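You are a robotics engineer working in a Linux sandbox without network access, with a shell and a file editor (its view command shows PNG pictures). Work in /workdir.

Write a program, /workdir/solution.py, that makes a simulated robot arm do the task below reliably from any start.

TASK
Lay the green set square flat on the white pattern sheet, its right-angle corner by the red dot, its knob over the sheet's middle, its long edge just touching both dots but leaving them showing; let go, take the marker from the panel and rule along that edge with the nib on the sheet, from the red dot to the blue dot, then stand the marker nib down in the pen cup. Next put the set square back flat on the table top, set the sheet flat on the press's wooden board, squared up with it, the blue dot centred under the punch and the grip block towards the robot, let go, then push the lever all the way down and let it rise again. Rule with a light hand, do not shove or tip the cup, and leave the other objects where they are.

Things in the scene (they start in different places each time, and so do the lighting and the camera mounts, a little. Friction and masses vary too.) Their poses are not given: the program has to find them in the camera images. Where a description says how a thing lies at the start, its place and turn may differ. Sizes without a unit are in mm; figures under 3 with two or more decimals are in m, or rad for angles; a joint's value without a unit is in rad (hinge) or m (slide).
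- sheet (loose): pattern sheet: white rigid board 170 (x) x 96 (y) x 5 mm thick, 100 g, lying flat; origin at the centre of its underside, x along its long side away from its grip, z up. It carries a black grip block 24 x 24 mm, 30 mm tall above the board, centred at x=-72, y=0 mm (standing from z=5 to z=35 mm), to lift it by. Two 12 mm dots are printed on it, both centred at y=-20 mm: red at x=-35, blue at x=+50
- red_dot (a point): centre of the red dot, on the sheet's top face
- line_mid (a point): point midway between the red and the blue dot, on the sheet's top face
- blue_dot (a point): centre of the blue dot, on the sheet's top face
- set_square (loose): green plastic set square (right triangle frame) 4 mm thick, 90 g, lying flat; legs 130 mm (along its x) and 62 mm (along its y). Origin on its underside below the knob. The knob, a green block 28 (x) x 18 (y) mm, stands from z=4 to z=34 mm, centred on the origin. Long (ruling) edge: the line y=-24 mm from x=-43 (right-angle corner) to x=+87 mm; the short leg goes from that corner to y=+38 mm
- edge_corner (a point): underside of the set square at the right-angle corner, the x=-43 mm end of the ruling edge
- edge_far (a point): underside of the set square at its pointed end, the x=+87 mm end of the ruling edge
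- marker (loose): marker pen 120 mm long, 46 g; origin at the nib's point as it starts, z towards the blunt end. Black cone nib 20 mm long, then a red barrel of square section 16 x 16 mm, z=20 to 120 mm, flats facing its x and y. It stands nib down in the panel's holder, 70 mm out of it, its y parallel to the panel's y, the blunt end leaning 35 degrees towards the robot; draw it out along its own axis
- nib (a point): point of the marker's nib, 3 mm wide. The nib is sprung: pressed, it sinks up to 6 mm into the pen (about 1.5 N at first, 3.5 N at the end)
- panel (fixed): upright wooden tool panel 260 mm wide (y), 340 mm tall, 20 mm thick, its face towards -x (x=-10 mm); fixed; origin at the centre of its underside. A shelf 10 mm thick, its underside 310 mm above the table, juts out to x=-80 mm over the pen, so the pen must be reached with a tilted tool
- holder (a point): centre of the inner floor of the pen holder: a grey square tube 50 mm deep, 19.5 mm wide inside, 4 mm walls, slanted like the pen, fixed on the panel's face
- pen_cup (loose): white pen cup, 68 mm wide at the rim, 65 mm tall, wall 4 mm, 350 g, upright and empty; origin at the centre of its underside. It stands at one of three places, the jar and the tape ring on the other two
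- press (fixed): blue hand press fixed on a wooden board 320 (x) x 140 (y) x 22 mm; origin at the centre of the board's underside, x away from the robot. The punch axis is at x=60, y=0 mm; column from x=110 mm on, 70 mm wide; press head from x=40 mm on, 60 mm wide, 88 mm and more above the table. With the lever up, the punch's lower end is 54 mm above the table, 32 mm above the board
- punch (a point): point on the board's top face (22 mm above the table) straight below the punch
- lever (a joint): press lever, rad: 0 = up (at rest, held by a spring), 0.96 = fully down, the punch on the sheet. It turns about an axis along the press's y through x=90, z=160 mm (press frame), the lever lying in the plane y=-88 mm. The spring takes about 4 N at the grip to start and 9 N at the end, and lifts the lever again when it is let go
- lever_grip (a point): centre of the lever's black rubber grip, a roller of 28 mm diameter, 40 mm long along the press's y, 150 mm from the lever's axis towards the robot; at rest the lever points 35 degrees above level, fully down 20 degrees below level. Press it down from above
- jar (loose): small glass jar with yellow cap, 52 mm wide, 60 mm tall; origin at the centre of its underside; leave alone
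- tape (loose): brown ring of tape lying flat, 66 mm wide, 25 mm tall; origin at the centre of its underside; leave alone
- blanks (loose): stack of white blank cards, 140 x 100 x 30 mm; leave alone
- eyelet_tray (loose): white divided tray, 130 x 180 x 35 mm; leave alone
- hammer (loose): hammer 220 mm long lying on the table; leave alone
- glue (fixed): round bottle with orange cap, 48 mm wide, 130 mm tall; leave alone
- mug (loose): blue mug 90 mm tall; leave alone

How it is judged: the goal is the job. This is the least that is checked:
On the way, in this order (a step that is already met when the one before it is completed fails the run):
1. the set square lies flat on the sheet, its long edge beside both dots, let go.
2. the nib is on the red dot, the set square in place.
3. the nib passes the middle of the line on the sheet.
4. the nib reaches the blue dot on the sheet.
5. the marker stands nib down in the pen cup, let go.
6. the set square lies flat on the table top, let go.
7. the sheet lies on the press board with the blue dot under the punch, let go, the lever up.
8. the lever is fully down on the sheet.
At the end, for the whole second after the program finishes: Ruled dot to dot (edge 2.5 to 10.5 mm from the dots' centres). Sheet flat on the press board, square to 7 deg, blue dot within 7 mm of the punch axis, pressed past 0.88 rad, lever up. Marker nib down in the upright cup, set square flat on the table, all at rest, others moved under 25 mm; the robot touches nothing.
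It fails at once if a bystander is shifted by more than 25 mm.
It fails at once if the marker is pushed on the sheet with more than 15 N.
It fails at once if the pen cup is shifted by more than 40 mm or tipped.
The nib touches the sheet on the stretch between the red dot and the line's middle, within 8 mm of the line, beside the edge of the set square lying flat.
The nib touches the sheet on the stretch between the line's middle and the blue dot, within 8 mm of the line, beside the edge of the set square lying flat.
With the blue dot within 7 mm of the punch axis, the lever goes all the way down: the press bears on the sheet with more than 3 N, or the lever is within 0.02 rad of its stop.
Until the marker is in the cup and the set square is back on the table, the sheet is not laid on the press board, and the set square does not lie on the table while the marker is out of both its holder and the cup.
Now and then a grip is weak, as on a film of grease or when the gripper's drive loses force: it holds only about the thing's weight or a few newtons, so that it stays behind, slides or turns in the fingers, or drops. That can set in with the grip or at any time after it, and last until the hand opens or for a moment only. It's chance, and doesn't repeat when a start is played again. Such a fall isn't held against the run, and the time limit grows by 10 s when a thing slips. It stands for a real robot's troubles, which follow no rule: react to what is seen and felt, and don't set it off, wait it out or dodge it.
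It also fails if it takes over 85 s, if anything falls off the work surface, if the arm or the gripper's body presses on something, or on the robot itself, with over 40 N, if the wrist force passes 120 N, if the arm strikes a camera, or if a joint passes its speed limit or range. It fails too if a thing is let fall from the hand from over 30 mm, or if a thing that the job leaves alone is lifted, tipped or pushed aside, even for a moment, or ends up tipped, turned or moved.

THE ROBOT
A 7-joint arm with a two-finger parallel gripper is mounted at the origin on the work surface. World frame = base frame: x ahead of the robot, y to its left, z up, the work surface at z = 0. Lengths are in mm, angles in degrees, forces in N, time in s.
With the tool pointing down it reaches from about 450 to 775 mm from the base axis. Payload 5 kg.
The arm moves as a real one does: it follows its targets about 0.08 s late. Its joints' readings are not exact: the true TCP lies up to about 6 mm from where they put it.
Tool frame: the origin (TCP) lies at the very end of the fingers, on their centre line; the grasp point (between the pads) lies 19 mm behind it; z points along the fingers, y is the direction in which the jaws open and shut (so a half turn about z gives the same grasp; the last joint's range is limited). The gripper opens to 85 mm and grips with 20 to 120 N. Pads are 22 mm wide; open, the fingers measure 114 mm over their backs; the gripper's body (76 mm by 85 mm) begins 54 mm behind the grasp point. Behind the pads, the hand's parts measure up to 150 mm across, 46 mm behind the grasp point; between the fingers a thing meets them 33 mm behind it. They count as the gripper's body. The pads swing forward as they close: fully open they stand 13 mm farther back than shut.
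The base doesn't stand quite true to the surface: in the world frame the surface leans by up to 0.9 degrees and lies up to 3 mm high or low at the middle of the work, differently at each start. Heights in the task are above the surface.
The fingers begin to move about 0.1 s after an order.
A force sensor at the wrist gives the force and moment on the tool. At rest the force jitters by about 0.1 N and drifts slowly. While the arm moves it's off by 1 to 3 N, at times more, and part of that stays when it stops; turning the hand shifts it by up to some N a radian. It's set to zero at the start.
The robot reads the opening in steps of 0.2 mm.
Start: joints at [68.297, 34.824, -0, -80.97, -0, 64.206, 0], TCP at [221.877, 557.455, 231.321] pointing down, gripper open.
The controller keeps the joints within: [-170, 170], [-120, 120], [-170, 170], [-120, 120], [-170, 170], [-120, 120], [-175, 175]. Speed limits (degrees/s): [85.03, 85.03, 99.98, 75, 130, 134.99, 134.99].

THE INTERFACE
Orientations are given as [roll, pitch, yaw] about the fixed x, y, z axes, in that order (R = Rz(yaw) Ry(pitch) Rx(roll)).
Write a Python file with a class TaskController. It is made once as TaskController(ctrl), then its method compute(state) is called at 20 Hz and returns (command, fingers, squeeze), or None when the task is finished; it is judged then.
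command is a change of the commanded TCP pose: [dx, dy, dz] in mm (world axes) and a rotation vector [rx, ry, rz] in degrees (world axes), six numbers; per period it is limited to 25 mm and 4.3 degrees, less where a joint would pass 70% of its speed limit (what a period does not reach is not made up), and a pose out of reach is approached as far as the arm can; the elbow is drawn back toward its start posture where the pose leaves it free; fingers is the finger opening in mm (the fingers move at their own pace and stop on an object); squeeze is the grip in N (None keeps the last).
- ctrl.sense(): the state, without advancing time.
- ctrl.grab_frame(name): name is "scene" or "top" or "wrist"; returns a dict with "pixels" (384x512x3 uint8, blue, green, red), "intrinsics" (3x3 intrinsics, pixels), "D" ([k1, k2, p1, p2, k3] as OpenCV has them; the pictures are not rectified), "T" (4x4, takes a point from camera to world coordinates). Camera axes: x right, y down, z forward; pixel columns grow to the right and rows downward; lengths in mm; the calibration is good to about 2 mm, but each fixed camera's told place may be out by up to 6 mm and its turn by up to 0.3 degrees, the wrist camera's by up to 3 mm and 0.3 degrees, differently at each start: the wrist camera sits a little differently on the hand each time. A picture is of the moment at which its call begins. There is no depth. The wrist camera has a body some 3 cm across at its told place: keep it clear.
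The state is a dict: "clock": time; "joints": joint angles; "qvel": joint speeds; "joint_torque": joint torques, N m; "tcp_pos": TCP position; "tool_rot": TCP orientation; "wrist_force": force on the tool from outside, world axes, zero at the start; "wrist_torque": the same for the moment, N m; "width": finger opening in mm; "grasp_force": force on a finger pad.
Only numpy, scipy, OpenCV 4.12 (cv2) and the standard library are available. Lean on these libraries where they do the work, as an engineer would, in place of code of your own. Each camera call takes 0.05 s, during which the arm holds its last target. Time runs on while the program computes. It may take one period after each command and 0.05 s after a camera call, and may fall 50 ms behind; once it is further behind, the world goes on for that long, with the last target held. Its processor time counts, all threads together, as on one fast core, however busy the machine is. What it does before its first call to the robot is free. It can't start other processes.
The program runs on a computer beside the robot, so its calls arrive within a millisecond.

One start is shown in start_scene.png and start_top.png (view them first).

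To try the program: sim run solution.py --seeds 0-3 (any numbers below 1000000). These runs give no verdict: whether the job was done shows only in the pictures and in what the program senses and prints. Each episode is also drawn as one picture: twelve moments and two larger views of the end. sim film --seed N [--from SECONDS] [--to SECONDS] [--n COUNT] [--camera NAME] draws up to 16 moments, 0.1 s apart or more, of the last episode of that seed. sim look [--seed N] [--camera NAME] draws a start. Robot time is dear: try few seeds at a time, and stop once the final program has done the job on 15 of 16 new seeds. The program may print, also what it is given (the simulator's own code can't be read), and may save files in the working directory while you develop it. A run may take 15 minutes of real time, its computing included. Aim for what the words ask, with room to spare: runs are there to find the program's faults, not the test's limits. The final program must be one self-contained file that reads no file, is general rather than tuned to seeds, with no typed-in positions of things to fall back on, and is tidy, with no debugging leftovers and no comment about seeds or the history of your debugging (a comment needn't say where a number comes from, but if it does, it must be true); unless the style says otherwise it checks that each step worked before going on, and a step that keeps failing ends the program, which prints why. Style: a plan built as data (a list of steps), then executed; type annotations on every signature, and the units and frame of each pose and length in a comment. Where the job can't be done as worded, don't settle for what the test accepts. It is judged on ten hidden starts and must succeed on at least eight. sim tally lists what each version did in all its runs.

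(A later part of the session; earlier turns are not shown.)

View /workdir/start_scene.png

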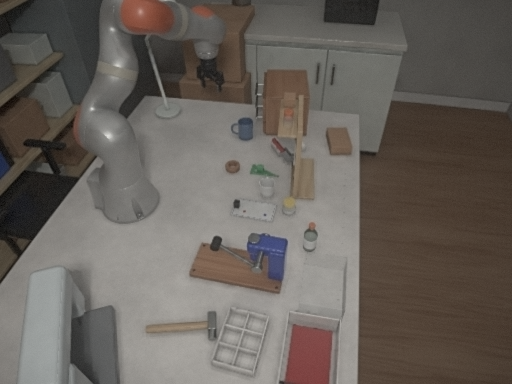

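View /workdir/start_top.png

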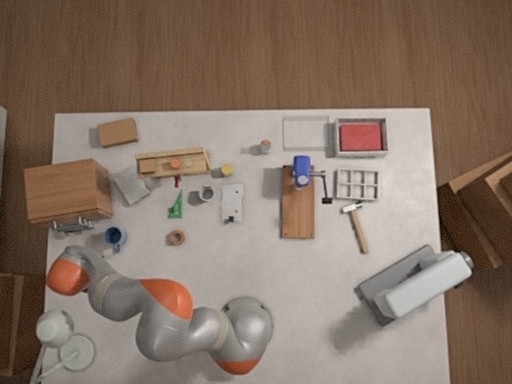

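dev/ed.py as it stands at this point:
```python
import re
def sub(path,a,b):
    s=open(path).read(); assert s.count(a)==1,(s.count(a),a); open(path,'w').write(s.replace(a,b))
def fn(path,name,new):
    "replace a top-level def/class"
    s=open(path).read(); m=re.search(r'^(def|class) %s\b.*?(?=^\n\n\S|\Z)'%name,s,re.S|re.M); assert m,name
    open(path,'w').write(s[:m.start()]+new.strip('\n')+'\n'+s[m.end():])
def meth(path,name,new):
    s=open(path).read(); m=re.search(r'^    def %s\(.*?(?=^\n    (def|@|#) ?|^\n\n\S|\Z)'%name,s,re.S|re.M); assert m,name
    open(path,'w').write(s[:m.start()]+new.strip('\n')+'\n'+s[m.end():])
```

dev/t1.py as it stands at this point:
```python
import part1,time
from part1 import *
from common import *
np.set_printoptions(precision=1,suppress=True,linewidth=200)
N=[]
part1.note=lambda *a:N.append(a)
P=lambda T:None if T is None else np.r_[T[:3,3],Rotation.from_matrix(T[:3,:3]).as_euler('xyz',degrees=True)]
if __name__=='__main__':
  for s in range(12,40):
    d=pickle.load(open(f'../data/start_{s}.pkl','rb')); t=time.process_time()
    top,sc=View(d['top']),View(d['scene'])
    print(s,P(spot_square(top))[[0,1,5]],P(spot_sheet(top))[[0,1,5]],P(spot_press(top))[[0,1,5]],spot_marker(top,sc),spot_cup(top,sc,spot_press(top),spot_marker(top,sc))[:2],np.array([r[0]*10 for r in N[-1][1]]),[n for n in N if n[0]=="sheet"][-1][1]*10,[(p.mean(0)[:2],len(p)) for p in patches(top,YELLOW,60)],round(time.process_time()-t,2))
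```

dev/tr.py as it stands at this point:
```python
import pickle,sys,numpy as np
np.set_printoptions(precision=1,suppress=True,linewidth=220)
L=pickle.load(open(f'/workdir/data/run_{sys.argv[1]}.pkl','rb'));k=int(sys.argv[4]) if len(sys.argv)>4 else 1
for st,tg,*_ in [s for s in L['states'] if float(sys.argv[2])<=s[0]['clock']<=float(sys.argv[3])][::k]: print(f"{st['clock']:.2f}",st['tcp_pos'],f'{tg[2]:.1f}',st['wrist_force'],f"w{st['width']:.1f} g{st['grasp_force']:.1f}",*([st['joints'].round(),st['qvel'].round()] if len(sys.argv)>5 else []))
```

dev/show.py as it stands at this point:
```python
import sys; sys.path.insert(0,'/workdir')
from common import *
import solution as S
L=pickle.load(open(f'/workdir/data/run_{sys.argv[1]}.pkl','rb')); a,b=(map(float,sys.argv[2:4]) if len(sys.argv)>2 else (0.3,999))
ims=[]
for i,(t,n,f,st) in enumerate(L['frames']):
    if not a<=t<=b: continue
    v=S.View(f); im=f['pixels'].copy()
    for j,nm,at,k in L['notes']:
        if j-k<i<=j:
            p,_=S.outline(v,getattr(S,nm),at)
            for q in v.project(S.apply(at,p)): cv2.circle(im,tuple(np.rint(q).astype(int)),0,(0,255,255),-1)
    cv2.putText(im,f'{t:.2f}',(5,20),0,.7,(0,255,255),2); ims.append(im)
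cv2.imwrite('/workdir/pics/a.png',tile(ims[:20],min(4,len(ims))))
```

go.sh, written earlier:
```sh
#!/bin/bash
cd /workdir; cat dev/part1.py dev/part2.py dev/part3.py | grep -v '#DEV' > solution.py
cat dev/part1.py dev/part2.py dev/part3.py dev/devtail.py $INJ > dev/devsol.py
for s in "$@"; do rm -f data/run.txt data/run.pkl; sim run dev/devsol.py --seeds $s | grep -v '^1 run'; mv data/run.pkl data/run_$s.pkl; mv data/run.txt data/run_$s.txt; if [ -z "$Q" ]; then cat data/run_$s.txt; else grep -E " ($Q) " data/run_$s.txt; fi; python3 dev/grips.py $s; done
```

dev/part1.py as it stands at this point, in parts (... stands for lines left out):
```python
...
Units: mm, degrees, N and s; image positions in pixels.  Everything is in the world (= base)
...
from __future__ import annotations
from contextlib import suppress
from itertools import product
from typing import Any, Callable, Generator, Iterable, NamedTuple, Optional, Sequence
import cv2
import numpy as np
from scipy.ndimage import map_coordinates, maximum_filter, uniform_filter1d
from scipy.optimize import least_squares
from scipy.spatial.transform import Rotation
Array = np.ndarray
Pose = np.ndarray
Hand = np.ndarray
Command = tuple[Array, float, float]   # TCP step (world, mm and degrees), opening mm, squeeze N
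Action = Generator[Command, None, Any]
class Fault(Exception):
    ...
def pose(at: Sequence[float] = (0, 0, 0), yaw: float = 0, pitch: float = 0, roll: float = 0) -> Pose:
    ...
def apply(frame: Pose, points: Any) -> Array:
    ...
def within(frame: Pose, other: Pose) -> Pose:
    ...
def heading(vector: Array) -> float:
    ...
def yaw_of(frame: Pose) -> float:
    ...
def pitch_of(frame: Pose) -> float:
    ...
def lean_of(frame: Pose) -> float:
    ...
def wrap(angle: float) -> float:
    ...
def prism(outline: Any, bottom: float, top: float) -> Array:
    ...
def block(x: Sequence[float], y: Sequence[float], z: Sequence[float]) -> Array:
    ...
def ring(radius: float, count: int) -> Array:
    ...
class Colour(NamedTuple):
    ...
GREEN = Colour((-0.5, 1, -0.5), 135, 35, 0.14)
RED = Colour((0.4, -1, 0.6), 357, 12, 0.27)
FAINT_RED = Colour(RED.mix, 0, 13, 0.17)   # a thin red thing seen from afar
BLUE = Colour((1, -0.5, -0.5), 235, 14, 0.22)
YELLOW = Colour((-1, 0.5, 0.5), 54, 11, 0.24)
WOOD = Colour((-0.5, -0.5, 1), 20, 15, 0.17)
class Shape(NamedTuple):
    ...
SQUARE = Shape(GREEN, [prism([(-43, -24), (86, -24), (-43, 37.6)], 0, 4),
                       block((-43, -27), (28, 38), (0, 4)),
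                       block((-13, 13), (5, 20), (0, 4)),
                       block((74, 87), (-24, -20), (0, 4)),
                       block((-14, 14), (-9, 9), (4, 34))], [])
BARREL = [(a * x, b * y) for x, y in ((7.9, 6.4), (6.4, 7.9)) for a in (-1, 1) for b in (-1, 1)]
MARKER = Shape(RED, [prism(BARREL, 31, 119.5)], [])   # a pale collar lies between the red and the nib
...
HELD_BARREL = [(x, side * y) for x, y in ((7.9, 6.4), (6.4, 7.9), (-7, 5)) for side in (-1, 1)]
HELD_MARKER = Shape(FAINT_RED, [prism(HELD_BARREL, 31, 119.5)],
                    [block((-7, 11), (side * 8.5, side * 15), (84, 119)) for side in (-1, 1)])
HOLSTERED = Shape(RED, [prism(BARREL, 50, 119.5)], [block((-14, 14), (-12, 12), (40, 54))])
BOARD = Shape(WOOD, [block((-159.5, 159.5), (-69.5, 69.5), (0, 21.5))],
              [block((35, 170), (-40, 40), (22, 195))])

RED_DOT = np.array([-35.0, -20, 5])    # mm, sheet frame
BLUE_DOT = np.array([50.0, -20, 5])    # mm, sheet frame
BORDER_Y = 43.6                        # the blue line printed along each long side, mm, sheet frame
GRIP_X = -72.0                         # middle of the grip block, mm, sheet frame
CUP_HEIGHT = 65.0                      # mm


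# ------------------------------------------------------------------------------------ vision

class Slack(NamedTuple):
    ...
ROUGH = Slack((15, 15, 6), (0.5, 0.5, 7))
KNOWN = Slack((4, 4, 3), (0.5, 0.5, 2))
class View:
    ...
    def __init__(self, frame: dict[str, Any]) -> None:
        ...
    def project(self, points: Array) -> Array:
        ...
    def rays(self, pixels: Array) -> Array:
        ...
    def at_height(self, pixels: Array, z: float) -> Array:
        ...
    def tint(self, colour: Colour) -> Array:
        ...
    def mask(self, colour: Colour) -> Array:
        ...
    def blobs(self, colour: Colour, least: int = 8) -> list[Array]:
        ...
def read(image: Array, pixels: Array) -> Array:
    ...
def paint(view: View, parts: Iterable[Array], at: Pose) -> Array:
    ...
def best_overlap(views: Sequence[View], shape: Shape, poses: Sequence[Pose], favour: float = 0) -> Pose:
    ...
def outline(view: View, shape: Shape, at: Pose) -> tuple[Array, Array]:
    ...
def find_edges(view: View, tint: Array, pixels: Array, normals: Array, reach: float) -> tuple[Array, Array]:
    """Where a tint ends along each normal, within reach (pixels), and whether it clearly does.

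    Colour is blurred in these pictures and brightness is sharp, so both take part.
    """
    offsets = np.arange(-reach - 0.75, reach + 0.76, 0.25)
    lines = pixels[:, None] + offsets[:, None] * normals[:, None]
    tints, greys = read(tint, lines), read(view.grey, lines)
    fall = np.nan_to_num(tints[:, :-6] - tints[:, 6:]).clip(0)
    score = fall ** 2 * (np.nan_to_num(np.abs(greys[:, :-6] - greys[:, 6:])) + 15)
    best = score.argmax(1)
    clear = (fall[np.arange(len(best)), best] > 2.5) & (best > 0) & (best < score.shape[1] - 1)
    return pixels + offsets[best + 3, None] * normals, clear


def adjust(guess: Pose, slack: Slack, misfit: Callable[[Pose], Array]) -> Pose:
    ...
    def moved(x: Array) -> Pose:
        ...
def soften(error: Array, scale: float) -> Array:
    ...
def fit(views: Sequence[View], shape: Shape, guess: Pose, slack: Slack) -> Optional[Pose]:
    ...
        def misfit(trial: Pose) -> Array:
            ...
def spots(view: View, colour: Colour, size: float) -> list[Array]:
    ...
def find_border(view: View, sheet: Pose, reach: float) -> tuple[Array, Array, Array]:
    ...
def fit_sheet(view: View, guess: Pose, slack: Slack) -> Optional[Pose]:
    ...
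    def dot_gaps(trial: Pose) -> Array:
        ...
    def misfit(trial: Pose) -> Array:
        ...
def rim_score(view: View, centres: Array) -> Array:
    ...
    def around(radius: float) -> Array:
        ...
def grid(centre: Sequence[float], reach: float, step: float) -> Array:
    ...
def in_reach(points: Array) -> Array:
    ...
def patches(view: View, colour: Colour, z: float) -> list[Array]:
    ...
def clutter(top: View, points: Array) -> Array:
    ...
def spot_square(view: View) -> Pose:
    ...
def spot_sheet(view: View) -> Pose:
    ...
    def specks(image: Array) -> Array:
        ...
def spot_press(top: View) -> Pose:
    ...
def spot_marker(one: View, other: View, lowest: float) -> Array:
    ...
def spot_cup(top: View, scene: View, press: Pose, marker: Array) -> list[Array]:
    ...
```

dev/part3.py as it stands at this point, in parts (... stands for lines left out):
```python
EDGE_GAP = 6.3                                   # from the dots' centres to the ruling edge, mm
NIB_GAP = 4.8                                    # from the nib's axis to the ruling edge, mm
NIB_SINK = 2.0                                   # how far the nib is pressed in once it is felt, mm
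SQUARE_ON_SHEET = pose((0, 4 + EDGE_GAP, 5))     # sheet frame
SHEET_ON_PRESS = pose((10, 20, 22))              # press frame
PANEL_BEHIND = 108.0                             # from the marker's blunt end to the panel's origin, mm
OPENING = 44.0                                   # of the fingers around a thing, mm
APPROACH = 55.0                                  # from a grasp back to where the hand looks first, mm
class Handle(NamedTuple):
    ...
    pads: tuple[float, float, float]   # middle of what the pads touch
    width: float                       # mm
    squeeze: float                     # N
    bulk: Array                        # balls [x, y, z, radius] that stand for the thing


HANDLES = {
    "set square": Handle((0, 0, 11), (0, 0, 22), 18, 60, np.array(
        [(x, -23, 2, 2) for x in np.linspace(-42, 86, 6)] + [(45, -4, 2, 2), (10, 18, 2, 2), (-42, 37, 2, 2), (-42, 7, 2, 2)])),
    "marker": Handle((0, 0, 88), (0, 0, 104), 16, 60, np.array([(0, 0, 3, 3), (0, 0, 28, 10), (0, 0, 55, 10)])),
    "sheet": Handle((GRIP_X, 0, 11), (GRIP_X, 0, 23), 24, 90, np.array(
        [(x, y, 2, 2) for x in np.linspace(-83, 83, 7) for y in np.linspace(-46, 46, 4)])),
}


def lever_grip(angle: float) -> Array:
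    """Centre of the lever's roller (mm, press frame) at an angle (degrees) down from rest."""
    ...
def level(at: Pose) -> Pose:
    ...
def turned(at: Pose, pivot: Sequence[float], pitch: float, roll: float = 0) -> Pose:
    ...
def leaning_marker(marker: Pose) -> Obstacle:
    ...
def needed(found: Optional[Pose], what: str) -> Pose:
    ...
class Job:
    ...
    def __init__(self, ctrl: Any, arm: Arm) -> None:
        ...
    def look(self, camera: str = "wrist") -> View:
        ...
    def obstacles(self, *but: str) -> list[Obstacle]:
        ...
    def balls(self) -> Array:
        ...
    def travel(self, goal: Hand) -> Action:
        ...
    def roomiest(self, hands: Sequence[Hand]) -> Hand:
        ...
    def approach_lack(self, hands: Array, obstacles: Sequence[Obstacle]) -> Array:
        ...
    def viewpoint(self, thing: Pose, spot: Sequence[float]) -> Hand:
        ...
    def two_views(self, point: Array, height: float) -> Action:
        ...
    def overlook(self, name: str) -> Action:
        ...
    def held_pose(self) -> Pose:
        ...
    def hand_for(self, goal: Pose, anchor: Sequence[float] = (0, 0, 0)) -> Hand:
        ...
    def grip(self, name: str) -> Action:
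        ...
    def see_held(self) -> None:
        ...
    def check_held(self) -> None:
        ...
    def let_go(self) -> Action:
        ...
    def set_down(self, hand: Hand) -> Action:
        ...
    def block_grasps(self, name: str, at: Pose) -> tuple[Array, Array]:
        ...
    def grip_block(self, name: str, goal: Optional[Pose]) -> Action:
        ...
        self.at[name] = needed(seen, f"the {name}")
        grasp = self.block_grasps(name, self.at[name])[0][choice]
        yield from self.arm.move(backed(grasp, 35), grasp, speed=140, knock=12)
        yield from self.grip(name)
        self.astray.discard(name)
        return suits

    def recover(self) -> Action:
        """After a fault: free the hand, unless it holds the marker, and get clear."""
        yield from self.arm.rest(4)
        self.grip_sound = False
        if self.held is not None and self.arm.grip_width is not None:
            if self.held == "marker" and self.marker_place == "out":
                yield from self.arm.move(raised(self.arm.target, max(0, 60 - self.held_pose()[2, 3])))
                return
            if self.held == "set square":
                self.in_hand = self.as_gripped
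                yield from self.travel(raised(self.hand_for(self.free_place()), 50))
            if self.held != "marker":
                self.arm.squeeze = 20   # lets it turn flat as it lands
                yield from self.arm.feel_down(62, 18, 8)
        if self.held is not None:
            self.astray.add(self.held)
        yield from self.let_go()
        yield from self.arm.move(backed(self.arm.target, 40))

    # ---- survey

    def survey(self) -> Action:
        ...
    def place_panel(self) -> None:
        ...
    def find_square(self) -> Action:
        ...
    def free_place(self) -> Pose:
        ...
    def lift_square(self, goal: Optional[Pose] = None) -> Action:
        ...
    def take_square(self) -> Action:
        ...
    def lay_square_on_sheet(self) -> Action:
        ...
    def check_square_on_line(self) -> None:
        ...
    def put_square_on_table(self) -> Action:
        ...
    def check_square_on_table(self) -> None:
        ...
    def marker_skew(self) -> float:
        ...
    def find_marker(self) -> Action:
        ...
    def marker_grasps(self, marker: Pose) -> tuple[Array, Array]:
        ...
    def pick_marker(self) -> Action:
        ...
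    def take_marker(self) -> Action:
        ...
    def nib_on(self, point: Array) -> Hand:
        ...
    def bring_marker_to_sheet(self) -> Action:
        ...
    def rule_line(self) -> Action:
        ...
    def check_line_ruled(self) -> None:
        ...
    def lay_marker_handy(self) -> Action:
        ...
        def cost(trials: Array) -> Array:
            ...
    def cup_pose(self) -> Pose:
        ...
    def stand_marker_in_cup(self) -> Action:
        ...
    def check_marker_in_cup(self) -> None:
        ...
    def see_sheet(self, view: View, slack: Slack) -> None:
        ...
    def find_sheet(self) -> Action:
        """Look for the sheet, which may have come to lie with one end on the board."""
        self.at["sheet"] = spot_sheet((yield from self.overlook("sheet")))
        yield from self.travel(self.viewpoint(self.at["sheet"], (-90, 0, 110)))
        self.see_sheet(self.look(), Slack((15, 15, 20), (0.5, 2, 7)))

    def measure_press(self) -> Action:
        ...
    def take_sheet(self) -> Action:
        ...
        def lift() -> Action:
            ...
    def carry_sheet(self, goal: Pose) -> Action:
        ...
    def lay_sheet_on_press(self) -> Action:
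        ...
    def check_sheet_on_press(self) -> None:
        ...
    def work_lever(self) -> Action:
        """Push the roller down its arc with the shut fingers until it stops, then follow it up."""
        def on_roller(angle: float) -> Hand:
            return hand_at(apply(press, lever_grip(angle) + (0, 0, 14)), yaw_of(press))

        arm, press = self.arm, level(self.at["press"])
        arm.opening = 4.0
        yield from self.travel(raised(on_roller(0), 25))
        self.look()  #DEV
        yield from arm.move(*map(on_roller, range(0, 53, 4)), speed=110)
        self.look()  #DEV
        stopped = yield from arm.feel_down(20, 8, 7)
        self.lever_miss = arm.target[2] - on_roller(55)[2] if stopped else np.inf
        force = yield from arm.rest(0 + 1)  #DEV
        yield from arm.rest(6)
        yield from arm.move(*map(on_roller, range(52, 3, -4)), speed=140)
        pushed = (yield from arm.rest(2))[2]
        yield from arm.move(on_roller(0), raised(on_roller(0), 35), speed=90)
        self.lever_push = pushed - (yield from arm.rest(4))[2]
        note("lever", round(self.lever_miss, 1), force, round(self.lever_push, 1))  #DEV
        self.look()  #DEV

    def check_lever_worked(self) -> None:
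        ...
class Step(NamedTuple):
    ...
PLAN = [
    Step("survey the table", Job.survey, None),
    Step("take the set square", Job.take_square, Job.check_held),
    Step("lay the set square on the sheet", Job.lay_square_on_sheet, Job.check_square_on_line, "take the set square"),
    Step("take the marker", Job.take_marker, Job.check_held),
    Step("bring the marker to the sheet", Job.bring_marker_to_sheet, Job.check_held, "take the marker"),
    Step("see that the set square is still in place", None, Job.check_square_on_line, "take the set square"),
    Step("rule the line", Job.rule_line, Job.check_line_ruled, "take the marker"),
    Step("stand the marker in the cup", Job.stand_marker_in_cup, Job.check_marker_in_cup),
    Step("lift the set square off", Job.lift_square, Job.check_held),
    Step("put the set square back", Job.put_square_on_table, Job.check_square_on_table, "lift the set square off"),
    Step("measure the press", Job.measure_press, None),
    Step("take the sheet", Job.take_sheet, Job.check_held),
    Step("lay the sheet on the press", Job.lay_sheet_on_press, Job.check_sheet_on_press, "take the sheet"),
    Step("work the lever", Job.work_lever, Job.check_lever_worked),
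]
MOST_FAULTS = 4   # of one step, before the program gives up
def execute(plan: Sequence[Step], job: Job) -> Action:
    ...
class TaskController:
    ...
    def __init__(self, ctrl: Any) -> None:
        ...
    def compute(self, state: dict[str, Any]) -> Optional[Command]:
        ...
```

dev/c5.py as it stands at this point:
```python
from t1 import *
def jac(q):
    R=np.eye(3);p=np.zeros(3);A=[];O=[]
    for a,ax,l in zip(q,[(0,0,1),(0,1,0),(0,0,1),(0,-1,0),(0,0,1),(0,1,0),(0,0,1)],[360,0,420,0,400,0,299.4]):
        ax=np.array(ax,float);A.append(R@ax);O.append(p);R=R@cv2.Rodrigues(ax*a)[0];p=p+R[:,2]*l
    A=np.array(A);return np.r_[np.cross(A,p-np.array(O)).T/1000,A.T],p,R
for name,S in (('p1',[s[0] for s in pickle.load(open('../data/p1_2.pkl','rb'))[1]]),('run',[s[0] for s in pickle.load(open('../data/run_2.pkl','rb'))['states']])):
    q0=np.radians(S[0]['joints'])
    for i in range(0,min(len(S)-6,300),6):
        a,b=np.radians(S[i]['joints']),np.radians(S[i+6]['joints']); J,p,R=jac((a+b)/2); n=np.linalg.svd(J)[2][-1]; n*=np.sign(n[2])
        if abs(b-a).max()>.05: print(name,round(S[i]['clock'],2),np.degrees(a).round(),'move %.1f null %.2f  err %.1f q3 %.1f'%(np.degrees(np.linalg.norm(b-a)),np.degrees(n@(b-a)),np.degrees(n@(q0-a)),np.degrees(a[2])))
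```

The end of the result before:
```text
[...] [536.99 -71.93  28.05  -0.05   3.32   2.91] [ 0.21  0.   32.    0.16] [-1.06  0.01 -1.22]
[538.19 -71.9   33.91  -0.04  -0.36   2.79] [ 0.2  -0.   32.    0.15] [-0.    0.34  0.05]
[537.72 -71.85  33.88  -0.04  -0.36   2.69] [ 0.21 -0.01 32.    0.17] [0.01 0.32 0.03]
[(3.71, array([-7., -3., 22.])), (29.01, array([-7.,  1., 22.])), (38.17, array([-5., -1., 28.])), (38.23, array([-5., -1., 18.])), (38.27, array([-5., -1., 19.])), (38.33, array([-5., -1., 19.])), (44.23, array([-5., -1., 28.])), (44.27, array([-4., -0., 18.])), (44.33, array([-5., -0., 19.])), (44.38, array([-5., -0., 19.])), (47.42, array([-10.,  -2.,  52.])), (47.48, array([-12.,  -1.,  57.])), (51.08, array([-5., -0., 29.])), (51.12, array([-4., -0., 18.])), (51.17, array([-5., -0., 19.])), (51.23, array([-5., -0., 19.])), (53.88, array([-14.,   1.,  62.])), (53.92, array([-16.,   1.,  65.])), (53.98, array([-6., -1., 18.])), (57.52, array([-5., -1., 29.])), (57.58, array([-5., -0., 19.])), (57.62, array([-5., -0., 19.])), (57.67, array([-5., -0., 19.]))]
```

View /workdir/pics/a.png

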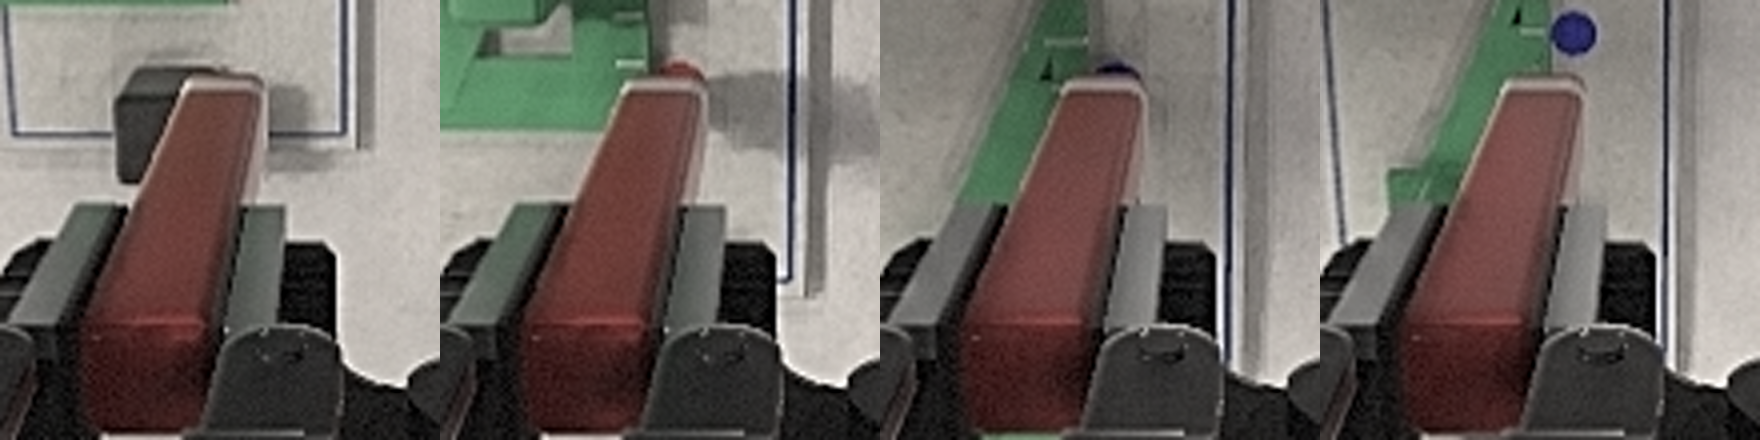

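```bash
cd /workdir/dev; python3 - <<'E'
from ed import *
p='part1.py'
sub(p,"BORDER_Y = 43.6","BORDER_Y = 44.0")
sub(p,"    score = fall ** 2 * (np.nan_to_num(np.abs(greys[:, :-6] - greys[:, 6:])) + 15)\n","    rise = np.nan_to_num(greys[:, 6:] - greys[:, :-6])\n    score = fall ** 2 * (np.maximum(rise, -0.3 * rise).clip(max=50) + 15)\n")
p='part3.py'
sub(p,"18, 60, np","18, 50, np"); sub(p,"24, 90, np","24, 70, np")
meth(p,'recover','''
    def put_down_as_it_hangs(self) -> Action:
        """Lower the badly held set square onto bare table, or the sheet onto whatever is under it."""
        if self.held == "set square":
            hang = 25.0   # how far it hangs lower than as gripped, mm
            with suppress(Fault):
                self.see_held()
                hang = -apply(within(self.as_gripped, self.in_hand), HANDLES[self.held].bulk[:, :3])[:, 2].min()
            self.in_hand = self.as_gripped
            hand = raised(self.hand_for(self.free_place()), max(hang, 0) + 8)
            yield from self.travel(backed(hand, 45))
            yield from self.arm.move(hand, speed=120)
        yield from self.arm.feel_down(50, 12, 11)
''' + '''
    def recover(self) -> Action:
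        """After a fault: get clear with an empty hand, or with the marker if it is out and still held."""
        yield from self.arm.rest(4)
        self.grip_sound = False
        if self.held is not None and self.arm.grip_width is not None:
            if self.held != "marker":
                yield from self.put_down_as_it_hangs()
            elif self.marker_place == "out":
                yield from self.arm.move(raised(self.arm.target, max(0, 60 - self.held_pose()[2, 3])), speed=120)
                return
        if self.held is not None:
            self.astray.add(self.held)
        yield from self.let_go()
        yield from self.arm.move(backed(self.arm.target, 40))
''')
sub(p,"self.viewpoint(self.at[\"sheet\"], (-90, 0, 110)))\n        self.see_sheet(self.look(), Slack((15, 15, 20), (0.5, 2, 7)))","self.viewpoint(self.at[\"sheet\"], (-75, 0, 100)))\n        self.see_sheet(self.look(), Slack((15, 15, 20), (6, 6, 7)))")
E
cat > c7.py <<'E'
import sys; sys.path.insert(0,'/workdir')
from t1 import *
L=pickle.load(open('../data/run_2.pkl','rb'))
for t,n,f,st in L['frames']:
    if 13<t<24.1:
        T=pose(st['tcp_pos'],*st['tool_rot'][::-1]); g=T@pose((1.3,0,88),0,.8,180)
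        a=fit([View(f)],HELD_MARKER,g,Slack((0.7, 3, 3), (0.3, 4, 0.7),(0,0,104))); print(round(t,2),P(within(T,a)),N[-1][-2:])
E
python3 c7.py; Q='step|FAULT|tilt|touch|gaps|held|nib|sink|lever|punch|route|makeup|rim|place' ./go.sh 0
```

```text
13.21 [ -1.4   0.5  85.8 179.9  -0.6   0.1] (np.int64(33), 38)
14.31 [  -1.8   -0.3   86.3 -179.8   -0.7   -0.2] (np.int64(37), 39)
16.26 [ -1.8   0.3  86.3 179.9  -0.6  -0.1] (np.int64(36), 38)
16.26 [ -1.9   0.3  86.5 180.   -0.7  -0.2] (np.int64(34), 37)
19.21 [  -1.8    0.    86.1 -179.9   -0.8   -0. ] (np.int64(33), 39)
21.96 [ -1.8   0.2  86.1 179.9  -0.6  -0.1] (np.int64(36), 39)
23.26 [ -1.6   0.2  86.7 180.   -0.5  -0.2] (np.int64(36), 39)
24.06 [ -1.2   0.6  86.4 180.   -0.4  -0.1] (np.int64(27), 39)
24.06 [  -1.1    0.5   86.3 -180.    -0.4   -0. ] (np.int64(27), 39)
seed 0: ran (60.56 s, 0.16 s of it while the program computed)
  peaks (forces smoothed over 0.04 s; joint_speed as a share of its limit): {'wrist_N': 29.52, 'joint_speed': 0.65}
  printed:
    52.2 s, work the lever: the hand ran into something
    54.6 s, work the lever: the hand ran into something
    56.9 s, work the lever: the hand ran into something
    59.3 s, work the lever: the hand ran into something
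    Giving up: 'work the lever' failed 4 times.
seed 0 drawn, picture: /workdir/pics/film_50_0.png
0.00 step survey the table
1.81 step take the set square
1.81 tilt [553.4 282.9  29.2  -4.7  30.1] [   30.  48588.7    30.    707.4] False
4.61 place [513.6 322.8  29.4  -4.7  30. ] [ 0.  21.3]
5.11 held set square [ 0.1 -0.  -2.4] -1.3 [-12.6   0.   14.1]
6.91 touch [ 0.   0.  -3.8  0.   0. ]
7.71 tilt [509.2 323.3  20.2  -4.7   0. ] [0. 0. 0. 0.] True
10.51 held set square [-0.5 -0.2 -1.3] -0.6 [-0.4  0.2 12.5]
10.51 step lay the set square on the sheet
12.16 held set square [-0.4 -0.2 -1.5] -0.4 [-0.4  0.2 12.7]
13.71 touch [0.  0.  1.3 0.  0. ]
14.91 gaps [6.5 6.6] [-0.1 10.5  5.1]
14.91 step take the marker
18.81 held marker [-0.1 -1.2  2. ] 1.7 [-1.8  1.8 86. ]
19.91 held marker [-0.4 -0.8  1.6] 1.7 [-2.1  0.7 86.4]
19.91 step bring the marker to the sheet
21.56 held marker [-0.5 -1.   1.5] 1.6 [-2.1  1.2 86.6]
21.56 step see that the set square is still in place
21.56 gaps [6.9 6.7] [-0.3 10.8  4.9]
21.56 step rule the line
24.21 sink -5.4
28.36 nib [2.5 2.6 2.5 2.6] 3.5
28.81 step stand the marker in the cup
30.51 rim 0.64 [-7.5  1.5  0. ]
32.21 touch [ 0.   0.   3.5 -0.   0. ]
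33.36 step lift the set square off
33.36 tilt [522.5 -43.   23.3   8.5   0. ] [0. 0. 0. 0.] True
36.66 held set square [-0.1 -0.1  0.5] -0.8 [ 0.2  0.1 10.7]
36.66 step put the set square back
36.66 place [509.2 283.3  23.9  -4.6  -0.8] [ 0. 16.]
38.31 held set square [-0.2 -0.2  0.5] -0.9 [ 0.1  0.2 10.6]
39.86 touch [-0.   0.  -1.9  0.  -0. ]
40.66 step measure the press
42.66 step take the sheet
42.66 tilt [453.6 -64.5  18.4   8.6   2.2] [2.  2.2 0.  4.2] True
45.31 held sheet [ 0.4 -0.1  0.1] 0.2 [71.6  0.1 14.1]
45.31 step lay the sheet on the press
46.11 held sheet [ 0.4 -0.1  0. ] 0.1 [71.6  0.1 14.2]
47.21 held sheet [ 0.4 -0.  -0. ] 0.1 [71.6  0.  14.2]
48.66 touch [ 0.  -0.   1.1 -0.   0. ]
50.01 punch [59.8 -0.  27.8] -0.1
50.01 step work the lever
52.21 FAULT the hand ran into something
53.26 step work the lever
54.56 FAULT the hand ran into something
55.61 step work the lever
56.91 FAULT the hand ran into something
57.96 step work the lever
59.26 FAULT the hand ran into something
grips: 4.0-6.9s F50..51 w16.7..16.7 | 9.9-13.7s F49..51 w16.9..16.9 | 18.4-32.2s F59..61 w15.1..15.1 | 36.1-39.9s F49..49 w17.0..17.0 | 44.8-48.7s F68..73 w22.5..22.5
```

```bash
cd /workdir/dev; python3 tr.py 0 51.1 52.2; grep -E "BOARD|SQUARE|HOLS" ../data/run_0.txt; sim film --seed 0 --from 51.2 --to 52.0 --n 6; python3 show.py 0 49 52
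```

View /workdir/pics/a.png

View /workdir/pics/film_50_0.png

```text
51.11 [ 467.4 -331.4  285.1] 288.7 [ 0.1 -2.3  0.1] w4.0 g0.0
51.16 [ 475.2 -332.9  287.8] 289.5 [ 2.2 -1.7  0.1] w4.0 g0.0
51.21 [ 482.5 -333.5  289. ] 289.5 [ 4.2 -2.7  0.8] w4.0 g0.0
51.26 [ 487.9 -333.7  289.4] 289.5 [ 4.4 -1.7  0.6] w4.0 g0.0
51.31 [ 490.7 -333.6  289.4] 289.5 [ 3.7 -1.7  0.7] w4.0 g0.0
51.36 [ 491.5 -333.6  289.3] 289.5 [ 2.5 -1.5 -0.3] w4.0 g0.0
51.46 [ 491.7 -333.7  289.3] 288.4 [ 1.8 -1.3  0.3] w4.0 g0.0
51.51 [ 491.7 -333.7  288.5] 286.2 [ 2.  -1.2  0.4] w4.0 g0.0
51.56 [ 491.8 -333.7  286.7] 283.0 [ 2.  -1.1  0.5] w4.0 g0.0
51.61 [ 491.7 -333.7  283.8] 278.7 [ 1.8 -0.8  0.4] w4.0 g0.0
51.66 [ 491.7 -333.7  279.8] 273.4 [ 1.1 -1.5 -0.4] w4.0 g0.0
51.71 [ 491.5 -333.8  275. ] 268.3 [ 1.9 -1.8  0.8] w4.0 g0.0
51.76 [ 490.8 -333.8  269.8] 263.3 [ 1.7 -1.4  0.1] w4.0 g0.0
51.81 [ 489.7 -333.9  264.8] 258.5 [ 2.7 -2.  -0.1] w4.0 g0.0
51.86 [ 487.6 -334.1  260. ] 253.7 [-19.7  -3.3  19.9] w4.0 g9.8
51.91 [ 485.8 -334.3  257.8] 268.3 [-7.7 -3.5 -6.5] w4.0 g2.4
51.96 [ 488.6 -333.9  264.1] 273.4 [ 2.2 -1.4 -0.2] w4.0 g0.3
52.01 [ 490.8 -333.7  271.2] 278.7 [ 3.5 -2.2  1.3] w4.0 g0.0
52.06 [ 491.6 -333.7  276.9] 283.0 [ 1.7 -0.8  0.6] w4.0 g0.0
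52.11 [ 491.7 -333.8  281.5] 286.2 [ 1.6 -1.1  0.4] w4.0 g0.0
52.16 [ 491.8 -333.7  285.1] 288.4 [ 1.7 -1.2  0.6] w4.0 g0.0
0.00 fit SQUARE [557.2 283.3   0.4  -0.   -0.   -5.1] 26 27
0.00 fit BOARD [ 515.5 -242.     0.     0.     0.     6. ] 58 59
1.81 fit HOLSTERED [655.7 258.8 115.2   3.2 -37.8   3. ] 24 26
1.81 fit SQUARE [549.2 283.2  13.2  -0.   -0.1  -4.7] 85 96
2.76 fit SQUARE [548.5 283.5  10.2  -0.   -0.3  -4.8] 120 132
5.11 fit SQUARE [482.4 325.4  58.4   0.   -1.3  -4.4] 68 147
8.71 fit SQUARE [511.5 322.5  12.9   0.4   0.1  -4.4] 126 134
10.51 fit SQUARE [511.3 322.4  66.3   0.   -0.5  -4.4] 86 148
12.16 fit SQUARE [494.9 -15.   60.    0.    0.3   6.1] 87 149
14.91 fit SQUARE [523.  -43.6  12.5  -0.    0.    8.6] 128 132
17.06 fit HOLSTERED [653.1 259.1 116.3   3.5 -36.6   3.1] 44 61
21.56 fit SQUARE [522.5 -43.   12.3  -0.   -0.    8.5] 113 121
34.86 fit SQUARE [522.7 -43.2  12.2   0.1  -0.1   8.5] 127 130
36.66 fit SQUARE [522.9 -43.4  67.4   0.   -0.9   8.5] 90 149
38.31 fit SQUARE [509.6 282.9  68.4  -0.   -0.1  -4.6] 89 149
40.66 fit SQUARE [509.7 283.3  11.5   1.6  -0.   -4.5] 129 132
42.66 fit BOARD [ 514.7 -242.4    4.4    0.3   -0.1    6.3] 85 88
50.01 fit BOARD [ 514.7 -242.6    4.4    0.5   -0.2    6.3] 71 82
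picture: /workdir/dev/pics/part_0_0.png
```

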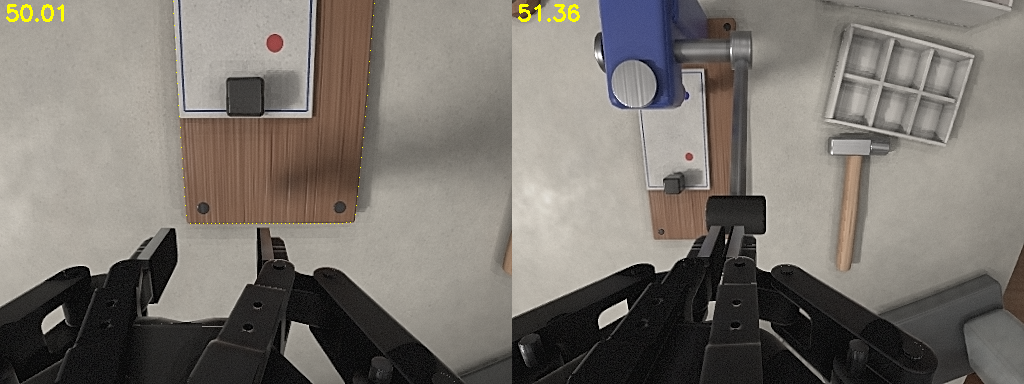

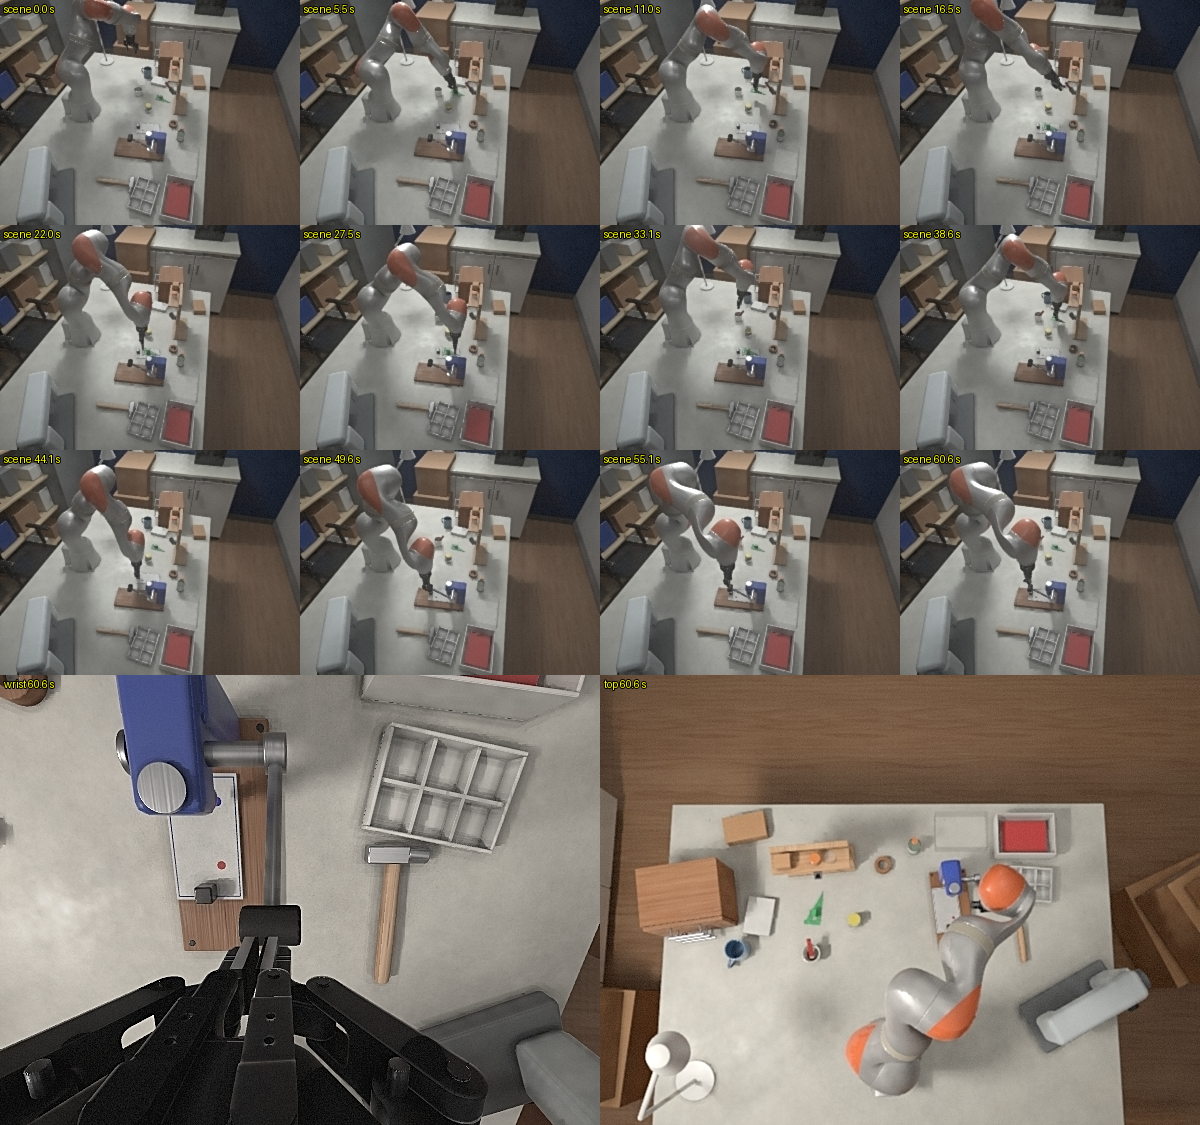

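```bash
cd /workdir/dev; rm -rf pics; python3 - <<'E'
from ed import *
p='part3.py'
sub(p,'''until it stops, then follow it up."""
        def on_roller(angle: float) -> Hand:
            return hand_at(apply(press, lever_grip(angle) + (0, 0, 14)), yaw_of(press))
''','''until it stops, then follow it up.

        While the lever is steep the finger tips draw towards the robot over the rubber: friction
        the other way would jam it.
        """
        def on_roller(angle: float) -> Hand:
            ahead = np.interp(angle, (0, 24), (6, -4))   # of the roller's centre, mm
            return hand_at(apply(press, lever_grip(angle) + (ahead, 0, 14)), yaw_of(press))
''')
sub(p,"yield from arm.move(*map(on_roller, range(0, 53, 4)), speed=110)","yield from arm.move(*map(on_roller, range(-4, 53, 4)), speed=110)")
sub(p,"self.travel(raised(on_roller(0), 25))","self.travel(raised(on_roller(-4), 18))")
sub(p,"arm.move(on_roller(0), raised(on_roller(0), 35), speed=90)","arm.move(on_roller(-4), raised(on_roller(-4), 30), speed=90)")
E
export Q='FAULT|tilt|gaps|nib|sink|lever|punch|route|makeup|rim|place|cuppose|mgrasp'; ./go.sh 1 6 12; python3 tr.py 1 0 99 | tail -115 | awk 'NR%3==0'
```

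```text
seed 1: ran (48.35 s, 0.25 s of it while the program computed)
  peaks (forces smoothed over 0.04 s; joint_speed as a share of its limit): {'wrist_N': 18.37, 'joint_speed': 0.63}
  printed:
    12.9 s, take the marker: the grip on the marker has gone weak
    26.7 s, rule the line: the nib did not stay on the line
    36.1 s, take the marker: the marker has slid 13 mm and turned 2 degrees in the fingers
    41.6 s, take the marker: the marker has slid 12 mm and turned 3 degrees in the fingers
    47.0 s, take the marker: the held marker is not seen where it should be
    Giving up: 'take the marker' failed 4 times.
seed 1 drawn, picture: /workdir/pics/film_51_1.png
1.59 tilt [480.4 273.7  19.3  22.6   3. ] [3. 3. 3. 6.] True
8.24 gaps [6.7 6.9] [-0.6 10.8  5.5]
8.24 mgrasp holder [602.2 303.7 171.7  -5.3  37. ] 9
12.94 FAULT the grip on the marker has gone weak
13.89 mgrasp holder [602.2 303.7 171.7  -5.3  37. ] 9
19.64 gaps [6.6 6.7] [-0.6 10.6  5.2]
22.14 sink -4.1
26.29 nib [2.3 2.  1.7 2.6] 2.8
26.74 FAULT the nib did not stay on the line
27.34 cuppose [418.1 154.8  91.8   0.    4.5] 0
28.44 rim 0.75 [ 10.5 -10.5   0. ]
28.44 cuppose [460.6 142.8  92.    0.2 -12.7] 0
32.94 mgrasp cup [472.9 148.9  79.5   7.6  -9.2] 129
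36.14 FAULT the marker has slid 13 mm and turned 2 degrees in the fingers
37.09 route [[479.0, 152.0, 120.0, 1.0, -10.0], [439.0, 152.0, 160.0, 1.0, -10.0], [410.0, 200.0, 160.0, 0.0, 0.0], [410.0, 200.0, 160.0, 0.0, 0.0]] 335
38.39 mgrasp cup [473.1 152.   78.9   3.8  -9.5] 145
41.60 FAULT the marker has slid 12 mm and turned 3 degrees in the fingers
42.55 route [[480.0, 153.0, 120.0, 2.0, -10.0], [440.0, 153.0, 160.0, 2.0, -10.0], [410.0, 200.0, 160.0, 0.0, 0.0], [410.0, 200.0, 160.0, 0.0, 0.0]] 334
43.85 mgrasp cup [474.1 153.5  79.    1.3  -9.2] 147
47.05 FAULT the held marker is not seen where it should be
grips: 3.6-7.0s F49..52 w16.9..16.9 | 11.8-13.1s F13..60 w15.1..15.8 | 16.4-30.5s F55..59 w15.1..17.4 | 35.0-36.3s F58..58 w15.1..15.1 | 40.5-41.8s F58..58 w15.1..15.1 | 46.0-47.0s F1..63 w14.6..16.0
seed 6: ran (63.69 s, 0.14 s of it while the program computed)
  peaks (forces smoothed over 0.04 s; joint_speed as a share of its limit): {'wrist_N': 62.08, 'joint_speed': 0.58}
  printed:
    13.7 s, take the marker: the grip on the marker has gone weak
    43.7 s, take the sheet: the sheet has slid 2 mm and turned 10 degrees in the fingers
    Done.
seed 6 drawn, picture: /workdir/pics/film_52_6.png
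1.78 tilt [512.2 330.6  21.4  -8.3  -0.1] [0. 0. 0. 0.] True
8.88 gaps [6.4 6.6] [-0.5 10.5  5.2]
8.88 mgrasp holder [603.  226.2 174.9 -14.6  37. ] 13
13.73 FAULT the grip on the marker has gone weak
14.68 mgrasp holder [603.  226.2 174.9 -14.6  37. ] 13
20.43 gaps [6.4 6.5] [-0.8 10.5  5.1]
22.88 sink -3.7
27.03 nib [2.3 2.1 2.1 2.1] 2.8
27.48 cuppose [629.9   1.2  89.6   0.    8.2] 0
28.23 rim 0.65 [6. 9. 0.]
28.23 cuppose [636.   10.2  89.3   0.    8.1] 0
30.88 tilt [474.5 -15.2  24.8  -9.1   0. ] [0. 0. 0. 0.] True
33.68 place [512.2 350.9  22.3  -0.1  -0.3] [0.  8.1]
39.89 tilt [402.1 -14.3  20.5  -9.1  -3.3] [  3. 144.   3. 147.] False
43.74 FAULT the sheet has slid 2 mm and turned 10 degrees in the fingers
48.79 tilt [ 438.5 -117.1   20.     6.2    1.6] [2. 2. 0. 4.] True
54.79 punch [59.3 -0.6 28.6] -0.1
62.34 lever -1.8 [ 7.5  2.1 11.1] 9.0
grips: 3.9-7.6s F50..50 w16.9..16.9 | 12.6-13.9s F11..60 w15.1..15.8 | 17.2-29.7s F60..60 w15.0..15.0 | 33.1-36.9s F27..49 w16.9..17.4 | 42.1-46.7s F24..83 w22.4..23.4 | 50.4-53.4s F69..71 w22.5..22.5
seed 12: ran (18.49 s, 0.09 s of it while the program computed)
  peaks (forces smoothed over 0.04 s; joint_speed as a share of its limit): {'wrist_N': 11.08, 'joint_speed': 0.61}
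  printed:
    11.3 s, take the marker: the arm does not get there
    13.3 s, take the marker: the arm does not get there
    15.2 s, take the marker: the arm does not get there
    17.2 s, take the marker: the arm does not get there
    Giving up: 'take the marker' failed 4 times.
seed 12 drawn, picture: /workdir/pics/film_53_12.png
1.69 tilt [450.  270.9  20.5   0.4   8. ] [ 8.  8.  8. 16.] True
8.39 gaps [7.2 7. ] [ 0.2 11.1  5.1]
8.39 mgrasp holder [561.4 262.7 165.   -2.4  37. ] 8
8.39 route [[530.0, 27.0, 92.0, -3.0, 0.0], [530.0, 27.0, 223.0, -3.0, 0.0], [517.0, 194.0, 223.0, -2.0, 37.0], [517.0, 194.0, 188.0, -2.0, 37.0]] 6650
10.69 makeup [ 9.4  5.6  2.9 -0.  -0.3] [  59.4   26.3  -33.8 -119.8  -40.9    9.    73.7]
11.34 FAULT the arm does not get there
11.99 mgrasp holder [561.4 262.7 165.   -2.4  37. ] 8
11.99 route [[503.0, 201.0, 222.0, -2.0, 37.0], [503.0, 201.0, 222.0, -2.0, 37.0], [517.0, 194.0, 222.0, -2.0, 37.0], [517.0, 194.0, 188.0, -2.0, 37.0]] 6861
12.64 makeup [ 8.2  5.1  1.9  0.  -0.4] [  59.9   26.5  -34.2 -119.8  -40.     9.3   73.1]
13.29 FAULT the arm does not get there
13.94 mgrasp holder [561.4 262.7 165.   -2.4  37. ] 8
13.94 route [[503.0, 201.0, 222.0, -2.0, 37.0], [503.0, 201.0, 222.0, -2.0, 37.0], [517.0, 194.0, 222.0, -2.0, 37.0], [517.0, 194.0, 188.0, -2.0, 37.0]] 6855
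14.59 makeup [ 8.3  5.1  1.9  0.  -0.4] [  60.    26.5  -34.4 -119.8  -39.6    9.2   72.7]
15.24 FAULT the arm does not get there
15.89 mgrasp holder [561.4 262.7 165.   -2.4  37. ] 8
15.89 route [[503.0, 201.0, 222.0, -2.0, 37.0], [503.0, 201.0, 222.0, -2.0, 37.0], [517.0, 194.0, 222.0, -2.0, 37.0], [517.0, 194.0, 188.0, -2.0, 37.0]] 6849
16.54 makeup [ 8.2  5.   1.9 -0.  -0.4] [  60.1   26.5  -34.5 -119.8  -39.2    9.2   72.4]
17.19 FAULT the arm does not get there
grips: 3.7-7.1s F49..50 w16.9..16.9
41.20 [480.1 153.   91.1] 89.2 [-1.2 -0.4  0.2] w15.1 g58.3
41.35 [476.3 152.9  85.7] 83.4 [-1.6  0.2  1. ] w15.1 g58.3
41.50 [473.5 152.7  81.7] 81.0 [-1.5 -0.4 -0.1] w15.1 g58.3
41.65 [473.  152.7  81. ] 81.0 [-1.8 -0.   0.1] w15.1 g58.3
41.80 [473.  152.7  81. ] 81.0 [-1.8 -0.2  0.4] w15.1 g58.3
41.95 [473.  152.7  81. ] 81.0 [-1.4  0.2  0.4] w21.5 g0.0
42.10 [473.  152.7  81. ] 81.0 [-1.3  0.2  0.4] w43.2 g0.0
42.25 [474.  152.7  87.8] 96.7 [-1.2  0.  -1.1] w44.0 g0.0
42.40 [478.2 152.9 109.8] 117.7 [-1.3 -0.9  2. ] w44.0 g0.0
42.55 [480.2 153.  120.2] 120.4 [-1.1  0.4  0.9] w44.0 g0.0
42.70 [473.9 152.9 126.2] 133.8 [ 1.1  0.  -1.5] w44.0 g0.0
42.85 [451.2 157.2 146.5] 154.5 [ 0.1 -2.8  0.7] w44.0 g0.0
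43.00 [426.7 176.8 158.7] 160.0 [-1.5 -2.5  1. ] w44.0 g0.0
43.15 [412.5 196.3 160.1] 160.0 [-5.8  2.4  0.2] w44.0 g0.0
43.35 [410.5 199.2 160.1] 160.0 [-2.   1.3  0.3] w44.0 g0.0
43.50 [410.5 184.7 160. ] 160.0 [-1.5  2.8  1.2] w44.0 g0.0
43.65 [410.6 150.3 160. ] 160.0 [-0.9 -3.2  1.9] w44.0 g0.0
43.80 [410.6 130.9 160. ] 160.0 [-1.  -2.1  0.4] w44.0 g0.0
44.05 [413.1 130.4 159.2] 157.4 [-4.9 -0.4  1.5] w44.0 g0.0
44.20 [433.  137.  153.5] 150.2 [-1.  -0.2  0.3] w44.0 g0.0
44.35 [454.8 144.1 146.9] 144.3 [-1.3  0.3  0.2] w44.0 g0.0
44.50 [473.3 150.3 141.3] 139.0 [-0.8  1.5  0.2] w44.0 g0.0
44.65 [483.4 153.7 138.2] 138.2 [-0.4  0.4 -0.4] w44.0 g0.0
44.85 [483.  154.  134.8] 130.3 [-0.3 -0.8  1. ] w44.0 g0.0
45.00 [479.9 154.4 120.4] 111.9 [-0.9 -0.3 -0.8] w44.0 g0.0
45.15 [476.2 154.6 100.7] 92.1 [-1.6  0.4  1.1] w44.0 g0.0
45.30 [473.2 154.6  84.3] 80.2 [-1.2  0.7 -1.5] w44.0 g0.0
45.45 [472.2 154.6  78.9] 78.8 [-1.5 -0.   0. ] w44.0 g0.0
45.60 [472.3 154.6  78.9] 78.8 [-1.3 -0.  -0.1] w38.2 g0.0
45.75 [472.3 154.6  78.9] 78.8 [-2.  -1.8  1.9] w16.0 g27.4
45.90 [472.3 154.6  78.9] 78.8 [-1.2 -0.8  1.5] w15.1 g58.2
46.05 [473.5 154.6  80.8] 83.3 [-2.   0.2 -0.5] w16.0 g3.6
46.20 [478.8 154.5  88.2] 91.4 [-1.   0.1  0.2] w16.0 g1.0
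46.35 [482.4 154.5  93.2] 93.6 [-0.6 -0.2  0.7] w16.0 g0.9
46.55 [482.4 154.5  93.2] 92.4 [-1.4 -0.2  0.8] w16.0 g0.8
46.70 [480.  154.5  89.9] 87.4 [-0.7 -0.2  0. ] w16.0 g1.0
46.85 [476.1 154.6  84.4] 82.5 [-1.4  0.4  0. ] w16.0 g1.2
47.00 [474.1 154.6  81.5] 81.3 [-1.8  0.2  0.4] w16.0 g1.2
```

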